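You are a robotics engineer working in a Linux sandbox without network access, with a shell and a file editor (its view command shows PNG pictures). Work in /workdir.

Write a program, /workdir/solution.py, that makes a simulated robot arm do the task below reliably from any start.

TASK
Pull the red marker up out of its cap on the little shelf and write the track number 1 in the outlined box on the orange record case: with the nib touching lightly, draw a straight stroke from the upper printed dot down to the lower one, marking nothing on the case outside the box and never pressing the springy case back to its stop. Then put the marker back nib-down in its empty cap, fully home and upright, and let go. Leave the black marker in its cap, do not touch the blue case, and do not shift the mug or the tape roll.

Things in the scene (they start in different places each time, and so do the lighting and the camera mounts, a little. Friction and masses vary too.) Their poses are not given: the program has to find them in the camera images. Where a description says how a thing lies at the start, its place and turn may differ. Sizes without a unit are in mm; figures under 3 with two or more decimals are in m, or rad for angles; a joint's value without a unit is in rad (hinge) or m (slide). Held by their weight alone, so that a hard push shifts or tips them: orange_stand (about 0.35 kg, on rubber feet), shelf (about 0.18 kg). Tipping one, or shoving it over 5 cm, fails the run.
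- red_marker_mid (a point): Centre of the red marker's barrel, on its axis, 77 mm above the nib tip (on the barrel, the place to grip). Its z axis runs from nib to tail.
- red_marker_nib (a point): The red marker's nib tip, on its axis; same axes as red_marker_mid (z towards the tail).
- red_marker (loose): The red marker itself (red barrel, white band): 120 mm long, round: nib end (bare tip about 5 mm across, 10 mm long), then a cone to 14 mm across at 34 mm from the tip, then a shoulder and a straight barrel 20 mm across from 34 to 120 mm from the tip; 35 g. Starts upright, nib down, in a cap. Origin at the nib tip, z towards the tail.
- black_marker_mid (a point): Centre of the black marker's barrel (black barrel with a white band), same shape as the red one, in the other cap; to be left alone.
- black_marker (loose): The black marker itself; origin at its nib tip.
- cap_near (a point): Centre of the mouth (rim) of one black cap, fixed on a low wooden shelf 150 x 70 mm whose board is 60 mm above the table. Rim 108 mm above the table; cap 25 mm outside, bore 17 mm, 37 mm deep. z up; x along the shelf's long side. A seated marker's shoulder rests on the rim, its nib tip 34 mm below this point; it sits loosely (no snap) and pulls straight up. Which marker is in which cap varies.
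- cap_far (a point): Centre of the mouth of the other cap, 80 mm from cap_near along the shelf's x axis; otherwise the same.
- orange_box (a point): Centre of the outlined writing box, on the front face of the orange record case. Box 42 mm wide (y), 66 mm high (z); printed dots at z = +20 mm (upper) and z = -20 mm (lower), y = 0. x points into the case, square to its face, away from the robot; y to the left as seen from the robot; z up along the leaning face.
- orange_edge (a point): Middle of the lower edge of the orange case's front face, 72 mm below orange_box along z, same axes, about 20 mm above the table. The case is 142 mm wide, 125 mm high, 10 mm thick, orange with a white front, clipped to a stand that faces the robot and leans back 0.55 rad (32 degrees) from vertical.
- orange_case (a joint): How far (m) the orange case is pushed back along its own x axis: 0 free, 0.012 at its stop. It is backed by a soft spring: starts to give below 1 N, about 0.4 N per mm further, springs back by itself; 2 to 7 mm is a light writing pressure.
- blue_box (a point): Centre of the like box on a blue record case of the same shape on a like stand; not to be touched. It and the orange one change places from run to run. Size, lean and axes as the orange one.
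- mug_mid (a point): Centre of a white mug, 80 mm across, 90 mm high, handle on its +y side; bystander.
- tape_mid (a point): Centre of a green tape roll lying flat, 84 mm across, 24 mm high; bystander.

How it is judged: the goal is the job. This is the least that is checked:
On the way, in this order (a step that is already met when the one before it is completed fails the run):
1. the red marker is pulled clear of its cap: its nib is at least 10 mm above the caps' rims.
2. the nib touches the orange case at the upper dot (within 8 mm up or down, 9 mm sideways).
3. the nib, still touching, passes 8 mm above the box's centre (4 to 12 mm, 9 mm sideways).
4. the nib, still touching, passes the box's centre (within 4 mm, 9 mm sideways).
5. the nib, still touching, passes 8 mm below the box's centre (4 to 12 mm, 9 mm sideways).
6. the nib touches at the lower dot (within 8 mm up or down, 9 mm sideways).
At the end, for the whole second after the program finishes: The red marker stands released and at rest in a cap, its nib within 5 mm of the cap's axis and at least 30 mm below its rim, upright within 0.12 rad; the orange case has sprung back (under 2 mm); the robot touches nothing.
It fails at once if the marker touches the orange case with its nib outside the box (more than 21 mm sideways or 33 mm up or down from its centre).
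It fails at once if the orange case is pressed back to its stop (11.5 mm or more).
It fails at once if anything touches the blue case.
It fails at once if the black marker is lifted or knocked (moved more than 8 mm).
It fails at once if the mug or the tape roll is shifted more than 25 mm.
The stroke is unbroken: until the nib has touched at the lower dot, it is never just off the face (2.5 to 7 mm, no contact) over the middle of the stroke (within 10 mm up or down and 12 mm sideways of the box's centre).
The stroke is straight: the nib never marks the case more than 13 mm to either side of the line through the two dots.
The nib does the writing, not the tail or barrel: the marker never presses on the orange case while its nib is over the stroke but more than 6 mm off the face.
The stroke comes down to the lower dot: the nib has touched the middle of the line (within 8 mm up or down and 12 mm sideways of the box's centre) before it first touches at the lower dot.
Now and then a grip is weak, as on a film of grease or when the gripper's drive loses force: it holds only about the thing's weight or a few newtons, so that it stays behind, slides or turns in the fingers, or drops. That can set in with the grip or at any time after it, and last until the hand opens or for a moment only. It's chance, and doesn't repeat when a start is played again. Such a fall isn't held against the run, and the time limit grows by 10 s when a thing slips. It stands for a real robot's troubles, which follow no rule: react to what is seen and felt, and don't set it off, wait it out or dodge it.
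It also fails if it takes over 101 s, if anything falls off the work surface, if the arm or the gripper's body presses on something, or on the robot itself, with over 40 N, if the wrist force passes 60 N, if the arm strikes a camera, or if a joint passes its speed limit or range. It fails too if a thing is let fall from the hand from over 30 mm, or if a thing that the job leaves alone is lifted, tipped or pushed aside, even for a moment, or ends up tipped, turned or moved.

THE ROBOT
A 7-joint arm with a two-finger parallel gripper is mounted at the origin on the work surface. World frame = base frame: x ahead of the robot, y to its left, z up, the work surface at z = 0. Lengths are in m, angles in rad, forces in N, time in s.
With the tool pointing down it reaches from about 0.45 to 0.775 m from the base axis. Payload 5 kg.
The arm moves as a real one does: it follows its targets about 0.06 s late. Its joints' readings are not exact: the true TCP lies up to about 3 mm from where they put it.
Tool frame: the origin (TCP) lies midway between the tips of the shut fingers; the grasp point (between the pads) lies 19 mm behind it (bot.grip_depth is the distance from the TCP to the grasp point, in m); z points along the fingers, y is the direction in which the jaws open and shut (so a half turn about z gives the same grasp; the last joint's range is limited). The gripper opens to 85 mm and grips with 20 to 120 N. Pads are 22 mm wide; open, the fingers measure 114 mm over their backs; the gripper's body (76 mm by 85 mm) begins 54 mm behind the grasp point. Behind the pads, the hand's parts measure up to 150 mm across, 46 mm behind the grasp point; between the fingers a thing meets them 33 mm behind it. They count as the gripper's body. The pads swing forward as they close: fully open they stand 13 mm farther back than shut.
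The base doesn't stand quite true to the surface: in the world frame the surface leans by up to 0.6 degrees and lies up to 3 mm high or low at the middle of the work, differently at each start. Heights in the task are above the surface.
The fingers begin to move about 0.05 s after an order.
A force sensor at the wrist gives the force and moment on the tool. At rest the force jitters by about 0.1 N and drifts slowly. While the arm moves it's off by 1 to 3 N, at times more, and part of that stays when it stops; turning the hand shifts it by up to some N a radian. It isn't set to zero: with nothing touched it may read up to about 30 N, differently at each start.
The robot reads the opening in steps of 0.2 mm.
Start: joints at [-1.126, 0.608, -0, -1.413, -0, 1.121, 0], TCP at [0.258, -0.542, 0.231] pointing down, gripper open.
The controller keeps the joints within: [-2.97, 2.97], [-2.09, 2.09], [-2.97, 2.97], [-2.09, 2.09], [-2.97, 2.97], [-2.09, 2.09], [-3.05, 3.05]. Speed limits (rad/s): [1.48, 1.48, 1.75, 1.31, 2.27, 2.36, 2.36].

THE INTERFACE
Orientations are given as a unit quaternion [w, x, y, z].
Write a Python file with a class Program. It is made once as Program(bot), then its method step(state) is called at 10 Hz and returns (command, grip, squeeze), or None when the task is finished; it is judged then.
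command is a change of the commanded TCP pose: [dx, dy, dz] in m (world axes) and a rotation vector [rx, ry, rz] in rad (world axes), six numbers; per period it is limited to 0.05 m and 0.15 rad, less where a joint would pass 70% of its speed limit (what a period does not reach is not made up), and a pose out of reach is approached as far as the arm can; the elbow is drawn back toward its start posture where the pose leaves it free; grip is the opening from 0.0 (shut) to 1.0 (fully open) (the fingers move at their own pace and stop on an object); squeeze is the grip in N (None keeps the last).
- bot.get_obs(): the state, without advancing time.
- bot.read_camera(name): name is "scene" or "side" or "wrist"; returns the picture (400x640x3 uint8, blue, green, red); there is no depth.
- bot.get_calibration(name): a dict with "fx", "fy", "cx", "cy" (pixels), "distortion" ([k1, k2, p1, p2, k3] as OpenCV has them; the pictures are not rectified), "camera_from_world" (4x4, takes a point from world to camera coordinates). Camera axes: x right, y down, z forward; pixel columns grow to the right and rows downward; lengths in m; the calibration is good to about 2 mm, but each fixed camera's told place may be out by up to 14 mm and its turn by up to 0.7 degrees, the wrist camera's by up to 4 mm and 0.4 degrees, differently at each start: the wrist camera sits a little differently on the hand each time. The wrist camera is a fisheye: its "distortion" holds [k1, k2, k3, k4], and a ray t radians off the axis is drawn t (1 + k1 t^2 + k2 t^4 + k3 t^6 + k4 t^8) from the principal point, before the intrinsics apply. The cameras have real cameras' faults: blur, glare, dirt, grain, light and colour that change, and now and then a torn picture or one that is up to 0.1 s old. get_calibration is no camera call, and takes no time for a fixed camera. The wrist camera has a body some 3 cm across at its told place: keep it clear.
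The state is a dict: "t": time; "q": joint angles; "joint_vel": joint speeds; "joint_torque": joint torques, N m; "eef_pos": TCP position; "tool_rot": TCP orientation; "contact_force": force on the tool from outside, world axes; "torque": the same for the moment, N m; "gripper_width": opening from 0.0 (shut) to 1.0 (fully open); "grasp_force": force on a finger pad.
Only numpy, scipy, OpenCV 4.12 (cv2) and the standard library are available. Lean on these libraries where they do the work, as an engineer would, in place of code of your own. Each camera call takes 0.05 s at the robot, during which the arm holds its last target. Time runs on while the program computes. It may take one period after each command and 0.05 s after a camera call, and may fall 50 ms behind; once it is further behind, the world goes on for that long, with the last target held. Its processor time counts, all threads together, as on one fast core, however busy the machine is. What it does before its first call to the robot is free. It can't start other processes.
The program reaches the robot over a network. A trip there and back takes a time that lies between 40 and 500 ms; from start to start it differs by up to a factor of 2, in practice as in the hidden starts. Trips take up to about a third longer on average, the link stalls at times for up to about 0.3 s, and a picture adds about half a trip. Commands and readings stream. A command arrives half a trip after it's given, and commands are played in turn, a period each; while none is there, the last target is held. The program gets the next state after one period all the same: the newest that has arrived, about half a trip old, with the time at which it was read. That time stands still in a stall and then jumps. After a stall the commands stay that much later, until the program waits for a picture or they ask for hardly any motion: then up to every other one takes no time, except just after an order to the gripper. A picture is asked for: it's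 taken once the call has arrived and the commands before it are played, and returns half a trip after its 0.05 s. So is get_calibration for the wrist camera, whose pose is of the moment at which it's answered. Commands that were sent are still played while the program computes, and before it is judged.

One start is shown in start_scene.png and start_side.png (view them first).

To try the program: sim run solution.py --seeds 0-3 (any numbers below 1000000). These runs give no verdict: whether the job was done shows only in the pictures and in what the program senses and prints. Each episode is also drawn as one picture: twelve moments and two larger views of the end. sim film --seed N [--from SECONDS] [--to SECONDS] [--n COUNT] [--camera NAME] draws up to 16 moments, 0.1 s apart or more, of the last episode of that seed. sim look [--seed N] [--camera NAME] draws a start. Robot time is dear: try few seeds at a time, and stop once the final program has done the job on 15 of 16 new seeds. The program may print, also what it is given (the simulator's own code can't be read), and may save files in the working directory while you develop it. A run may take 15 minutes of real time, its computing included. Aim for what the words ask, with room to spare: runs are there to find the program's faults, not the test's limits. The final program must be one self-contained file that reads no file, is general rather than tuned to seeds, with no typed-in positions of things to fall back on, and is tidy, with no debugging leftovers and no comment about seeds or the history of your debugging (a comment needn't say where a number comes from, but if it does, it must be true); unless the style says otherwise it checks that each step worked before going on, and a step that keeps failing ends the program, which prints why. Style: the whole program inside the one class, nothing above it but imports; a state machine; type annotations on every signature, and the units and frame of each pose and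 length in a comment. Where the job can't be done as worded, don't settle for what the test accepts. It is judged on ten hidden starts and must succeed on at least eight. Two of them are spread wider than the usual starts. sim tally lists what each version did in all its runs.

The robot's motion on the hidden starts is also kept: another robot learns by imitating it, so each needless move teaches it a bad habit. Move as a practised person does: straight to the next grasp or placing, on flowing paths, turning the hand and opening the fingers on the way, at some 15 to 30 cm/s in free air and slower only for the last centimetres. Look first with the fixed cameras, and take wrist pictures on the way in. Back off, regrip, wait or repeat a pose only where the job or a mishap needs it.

View /workdir/start_scene.png

View /workdir/start_side.png

```bash
cd /workdir; ls -la; sim --help; sim run --help; sim look --help; sim film --help; nproc; python3 -c "import cv2,scipy,numpy;print(cv2.__version__,scipy.__version__,numpy.__version__)"
```

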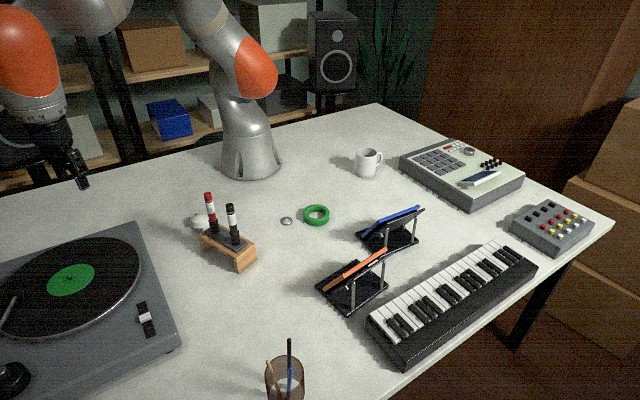

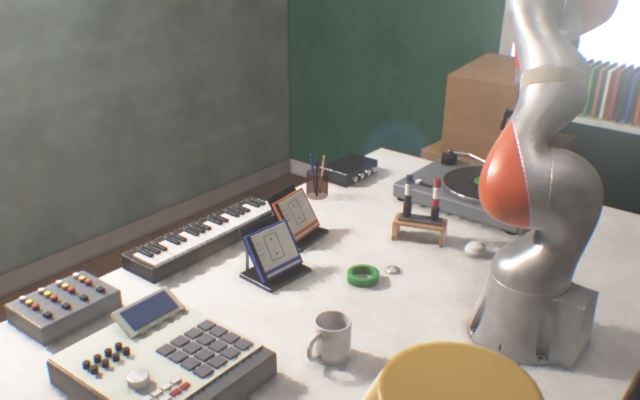

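```text
total 836
drwxr-xr-x  3 agent agent   4096 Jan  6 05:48 .
drwxr-xr-x 23 root  root    4096 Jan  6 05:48 ..
drwxr-xr-x  2 agent agent   4096 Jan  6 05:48 pics
-rw-r--r--  1 agent agent 558874 Jan  1  1970 start_scene.png
-rw-r--r--  1 agent agent 281504 Jan  1  1970 start_side.png
usage: sim [-h] {run,look,film,tally} ...

positional arguments:
  {run,look,film,tally}

options:
  -h, --help            show this help message and exit
usage: sim run [-h] [--seeds SEEDS] [--film] program

positional arguments:
  program

options:
  -h, --help     show this help message and exit
  --seeds SEEDS
  --film
usage: sim look [-h] [--seed SEED] [--camera CAMERA]

options:
  -h, --help       show this help message and exit
  --seed SEED
  --camera CAMERA
usage: sim film [-h] [--seed SEED] [--from START] [--to STOP] [--n N]
                [--camera CAMERA]

options:
  -h, --help       show this help message and exit
  --seed SEED
  --from START
  --to STOP
  --n N
  --camera CAMERA
4
4.12.0 1.16.1 2.3.5
```

```bash
cd /workdir; ls pics; for s in 1 2 3; do sim look --seed $s; done; sim look --seed 1 --camera wrist; ls pics; sim tally
```

```text
picture: /workdir/pics/look_1.png
picture: /workdir/pics/look_2.png
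picture: /workdir/pics/look_3.png
picture: /workdir/pics/look_4.png
look_1.png
look_2.png
look_3.png
look_4.png
no runs yet
```

View /workdir/pics/look_1.png

View /workdir/pics/look_2.png

View /workdir/pics/look_3.png

View /workdir/pics/look_4.png

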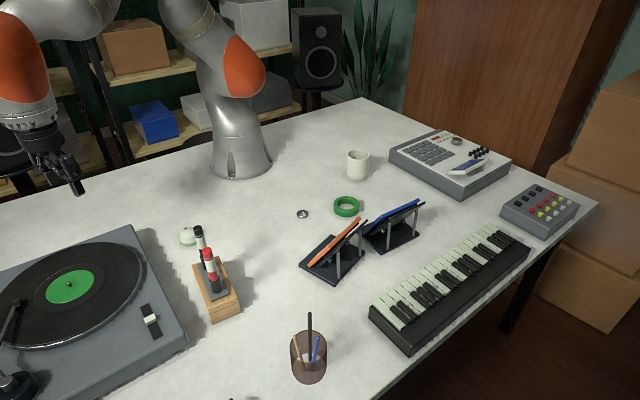

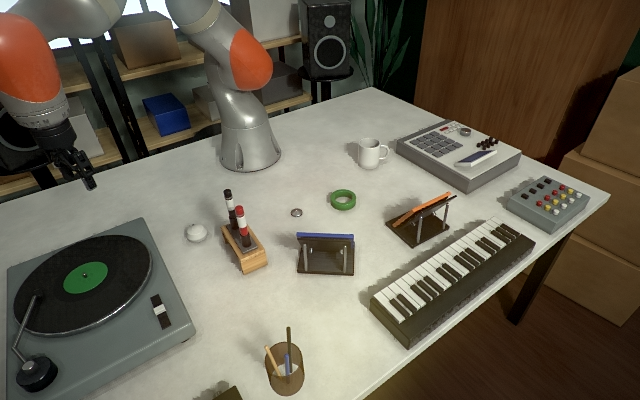

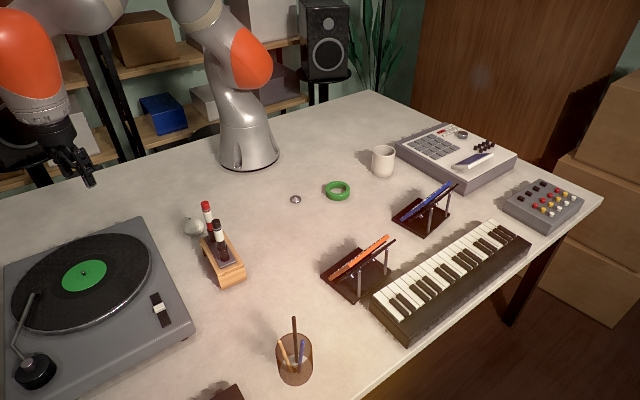

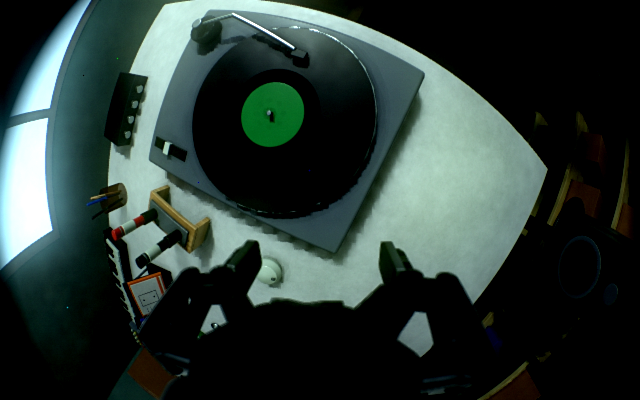

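```bash
cd /workdir; mkdir -p d; cat > probe.py <<'E'
import numpy as np, cv2, pickle, time
class Program:
    def __init__(s,bot):
        s.bot=bot
    def step(s,st):
        b=s.bot; D={'st':st}
        for n in ('scene','side','wrist'):
            t=b.get_obs()['t']
            D[n]=(b.read_camera(n),b.get_calibration(n))
            print(n,t,b.get_obs()['t'])
        pickle.dump(D,open('d/p_%d.pkl'%time.time_ns(),'wb'))
        np.set_printoptions(precision=4,suppress=True)
        print(np.linalg.inv(D['side'][1]['camera_from_world'])[:3,3])
        return None
E
time sim run probe.py --seeds 0-11; ls d; python3 -c "
import pickle,glob,numpy as np
np.set_printoptions(precision=4,suppress=True)
from scipy.spatial.transform import Rotation as R
for f in sorted(glob.glob('d/p_*'))[:2]:
  D=pickle.load(open(f,'rb'));print(D['st'])
  for n in ('scene','side','wrist'): print(n,D[n][1],np.linalg.inv(D[n][1]['camera_from_world']))
  T=np.eye(4);T[:3,:3]=R.from_quat(D['st']['tool_rot'],scalar_first=True).as_matrix();T[:3,3]=D['st']['eef_pos']
  print(T,np.linalg.inv(T)@np.linalg.inv(D['wrist'][1]['camera_from_world']))
"
```

```text
seed 0: ran (3.12 s)
  peaks (forces smoothed over 0.04 s; joint_speed as a share of its limit): {'wrist_N': 0.04, 'joint_speed': 0.0}
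  printed:
    scene 0.0 0.3667
    side 0.3667 0.875
    wrist 0.875 1.675
    [-0.4284  1.2438  0.8641]
seed 1: ran (3.88 s)
  peaks (forces smoothed over 0.04 s; joint_speed as a share of its limit): {'wrist_N': 0.03, 'joint_speed': 0.0}
  printed:
    scene 0.0 0.4833
    side 0.4833 1.2
    wrist 1.2 2.3667
    [-0.4215  1.2626  0.8766]
seed 2: ran (3.7 s)
  peaks (forces smoothed over 0.04 s; joint_speed as a share of its limit): {'wrist_N': 0.03, 'joint_speed': 0.0}
  printed:
    scene 0.0 0.45
    side 0.45 1.1167
    wrist 1.1167 2.2
    [-0.4318  1.2648  0.8994]
seed 3: ran (3.35 s)
  peaks (forces smoothed over 0.04 s; joint_speed as a share of its limit): {'wrist_N': 0.03, 'joint_speed': 0.0}
  printed:
    scene 0.0 0.3833
    side 0.3833 0.9583
    wrist 0.9583 1.875
    [-0.4576  1.2777  0.8506]
seed 4: ran (3.59 s)
  peaks (forces smoothed over 0.04 s; joint_speed as a share of its limit): {'wrist_N': 0.03, 'joint_speed': 0.0}
  printed:
    scene 0.0 0.4417
    side 0.4417 1.0917
    wrist 1.0917 2.1083
    [-0.4083  1.2338  0.8907]
seed 5: ran (3.7 s)
  peaks (forces smoothed over 0.04 s; joint_speed as a share of its limit): {'wrist_N': 0.03, 'joint_speed': 0.0}
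  printed:
    scene 0.0 0.4667
    side 0.4667 1.1083
    wrist 1.1083 2.1833
    [-0.4499  1.2504  0.8896]
seed 6: ran (3.43 s)
  peaks (forces smoothed over 0.04 s; joint_speed as a share of its limit): {'wrist_N': 0.02, 'joint_speed': 0.0}
  printed:
    scene 0.0 0.4
    side 0.4 0.95
    wrist 0.95 1.9417
    [-0.4254  1.2552  0.8851]
seed 7: ran (3.08 s)
  peaks (forces smoothed over 0.04 s; joint_speed as a share of its limit): {'wrist_N': 0.03, 'joint_speed': 0.0}
  printed:
    scene 0.0 0.3417
    side 0.3417 0.8333
    wrist 0.8333 1.6333
    [-0.4531  1.2416  0.8866]
seed 8: ran (3.94 s)
  peaks (forces smoothed over 0.04 s; joint_speed as a share of its limit): {'wrist_N': 0.05, 'joint_speed': 0.0}
  printed:
    scene 0.0 0.5
    side 0.5 1.1667
    wrist 1.1667 2.4417
    [-0.413   1.2466  0.9005]
seed 9: ran (3.18 s)
  peaks (forces smoothed over 0.04 s; joint_speed as a share of its limit): {'wrist_N': 0.03, 'joint_speed': 0.0}
  printed:
    scene 0.0 0.3667
    side 0.3667 0.9
    wrist 0.9 1.725
    [-0.411   1.2708  0.8753]
seed 10: ran (3.13 s)
  peaks (forces smoothed over 0.04 s; joint_speed as a share of its limit): {'wrist_N': 0.02, 'joint_speed': 0.0}
  printed:
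    scene 0.0 0.3333
    side 0.3333 0.825
    wrist 0.825 1.6917
    [-0.406   1.2709  0.9112]
seed 11: ran (3.57 s)
  peaks (forces smoothed over 0.04 s; joint_speed as a share of its limit): {'wrist_N': 0.02, 'joint_speed': 0.0}
  printed:
    scene 0.0 0.4583
    side 0.4583 1.0833
    wrist 1.0833 2.0833
    [-0.4224  1.2487  0.8952]
12 run
p_1799216088387754533.pkl
p_1799216088540801415.pkl
p_1799216089067792662.pkl
p_1799216089912909665.pkl
p_1799216098650150226.pkl
p_1799216098687004940.pkl
p_1799216099147643289.pkl
p_1799216099497088957.pkl
p_1799216108204476465.pkl
p_1799216108864317937.pkl
p_1799216108977789098.pkl
p_1799216109648631194.pkl
{'t': 0.0, 'q': array([-1.126 ,  0.6078, -0.    , -1.4132,  0.    ,  1.1206,  0.    ]), 'joint_vel': array([ 0.0001,  0.0007, -0.0003, -0.0008, -0.0002, -0.0013,  0.    ]), 'joint_torque': array([ -0.5792, -58.1359,  -0.8007,  23.8706,  -0.6633,   0.0502,
         0.0687]), 'eef_pos': array([ 0.2582, -0.5416,  0.2313]), 'tool_rot': array([-0.    ,  0.8457, -0.5337,  0.    ]), 'contact_force': array([4.2259, 0.0905, 0.6045]), 'torque': array([-0.0068, -0.0595,  0.0275]), 'grasp_force': 0.0, 'gripper_width': 1.0000585480093676}
scene {'fx': 360.09444444444443, 'fy': 359.6388888888889, 'cx': 323.3777777777778, 'cy': 199.73888888888888, 'distortion': array([-0.0562,  0.0644,  0.0006,  0.0008, -0.0208]), 'camera_from_world': array([[ 0.5798,  0.8147,  0.0019, -0.293 ],
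       [ 0.5141, -0.364 , -0.7767, -0.1895],
       [-0.6321,  0.4513, -0.6299,  1.4088],
       [ 0.    ,  0.    ,  0.    ,  1.    ]])} [[ 0.5798  0.5141 -0.6321  1.1578]
 [ 0.8147 -0.364   0.4513 -0.4661]
 [ 0.0019 -0.7767 -0.6299  0.7407]
 [ 0.      0.      0.      1.    ]]
side {'fx': 662.2, 'fy': 662.2, 'cx': 337.2, 'cy': 217.10000000000002, 'distortion': array([0.0486, 0.    , 0.    , 0.    , 0.    ]), 'camera_from_world': array([[-0.8025, -0.5967,  0.0037,  0.392 ],
       [-0.2436,  0.3219, -0.9149,  0.2554],
       [ 0.5447, -0.735 , -0.4037,  1.5318],
       [ 0.    ,  0.    ,  0.    ,  1.    ]])} [[-0.8025 -0.2436  0.5447 -0.4576]
 [-0.5967  0.3219 -0.735   1.2777]
 [ 0.0037 -0.9149 -0.4037  0.8506]
 [ 0.      0.      0.      1.    ]]
wrist {'fx': 213.91, 'fy': 214.27, 'cx': 338.01, 'cy': 203.65, 'distortion': array([-0.0184, -0.0068,  0.0014, -0.0001]), 'camera_from_world': array([[-0.9027, -0.4303, -0.0001, -0.012 ],
       [-0.4125,  0.8651,  0.2855,  0.538 ],
       [-0.1228,  0.2578, -0.9584,  0.55  ],
       [ 0.    ,  0.    ,  0.    ,  1.    ]])} [[-0.9027 -0.4125 -0.1228  0.2786]
 [-0.4303  0.8651  0.2578 -0.6123]
 [-0.0001  0.2855 -0.9584  0.3735]
 [ 0.      0.      0.      1.    ]]
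[[ 0.4303 -0.9027  0.      0.2582]
 [-0.9027 -0.4303  0.     -0.5416]
 [-0.     -0.     -1.      0.2313]
 [ 0.      0.      0.      1.    ]] [[ 0.0001 -0.9584 -0.2855  0.0726]
 [ 1.      0.0001 -0.0001  0.012 ]
 [ 0.0001 -0.2855  0.9584 -0.1422]
 [ 0.      0.      0.      1.    ]]
{'t': 0.0, 'q': array([-1.126 ,  0.6078,  0.    , -1.4132, -0.    ,  1.1206,  0.    ]), 'joint_vel': array([ 0.001 ,  0.0003,  0.0007, -0.0013,  0.001 ,  0.0006,  0.0002]), 'joint_torque': array([ -0.3144, -57.9116,  -0.6711,  24.0293,  -0.6497,  -0.0054,
        -0.0099]), 'eef_pos': array([ 0.2582, -0.5416,  0.2313]), 'tool_rot': array([-0.    ,  0.8457, -0.5337, -0.    ]), 'contact_force': array([ -0.3546,  -3.1513, -12.7591]), 'torque': array([ 0.092 , -0.1808,  0.0403]), 'grasp_force': 0.0, 'gripper_width': 1.0000585480093676}
scene {'fx': 360.09444444444443, 'fy': 359.6388888888889, 'cx': 323.3777777777778, 'cy': 199.73888888888888, 'distortion': array([-0.0562,  0.0644,  0.0006,  0.0008, -0.0208]), 'camera_from_world': array([[ 0.5778,  0.8161, -0.007 , -0.2947],
       [ 0.5024, -0.3624, -0.785 , -0.1731],
       [-0.6432,  0.4501, -0.6194,  1.4067],
       [ 0.    ,  0.    ,  0.    ,  1.    ]])} [[ 0.5778  0.5024 -0.6432  1.162 ]
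 [ 0.8161 -0.3624  0.4501 -0.4554]
 [-0.007  -0.785  -0.6194  0.7334]
 [ 0.      0.      0.      1.    ]]
side {'fx': 662.2, 'fy': 662.2, 'cx': 337.2, 'cy': 217.10000000000002, 'distortion': array([0.0486, 0.    , 0.    , 0.    , 0.    ]), 'camera_from_world': array([[-0.7959, -0.6054, -0.0074,  0.4286],
       [-0.2624,  0.3559, -0.8969,  0.2432],
       [ 0.5456, -0.7119, -0.4421,  1.5337],
       [ 0.    ,  0.    ,  0.    ,  1.    ]])} [[-0.7959 -0.2624  0.5456 -0.4318]
 [-0.6054  0.3559 -0.7119  1.2648]
 [-0.0074 -0.8969 -0.4421  0.8994]
 [ 0.      0.      0.      1.    ]]
wrist {'fx': 213.91, 'fy': 214.27, 'cx': 338.01, 'cy': 203.65, 'distortion': array([-0.0184, -0.0068,  0.0014, -0.0001]), 'camera_from_world': array([[-0.9027, -0.4303, -0.0001, -0.012 ],
       [-0.4125,  0.8651,  0.2855,  0.538 ],
       [-0.1228,  0.2578, -0.9584,  0.55  ],
       [ 0.    ,  0.    ,  0.    ,  1.    ]])} [[-0.9027 -0.4125 -0.1228  0.2786]
 [-0.4303  0.8651  0.2578 -0.6123]
 [-0.0001  0.2855 -0.9584  0.3735]
 [ 0.      0.      0.      1.    ]]
[[ 0.4303 -0.9027 -0.      0.2582]
 [-0.9027 -0.4303  0.     -0.5416]
 [-0.      0.     -1.      0.2313]
 [ 0.      0.      0.      1.    ]] [[ 0.     -0.9584 -0.2855  0.0726]
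 [ 1.      0.0001 -0.0001  0.012 ]
 [ 0.0001 -0.2855  0.9584 -0.1422]
 [ 0.      0.      0.      1.    ]]

real	0m29.833s
user	0m0.029s
sys	0m0.022s
```

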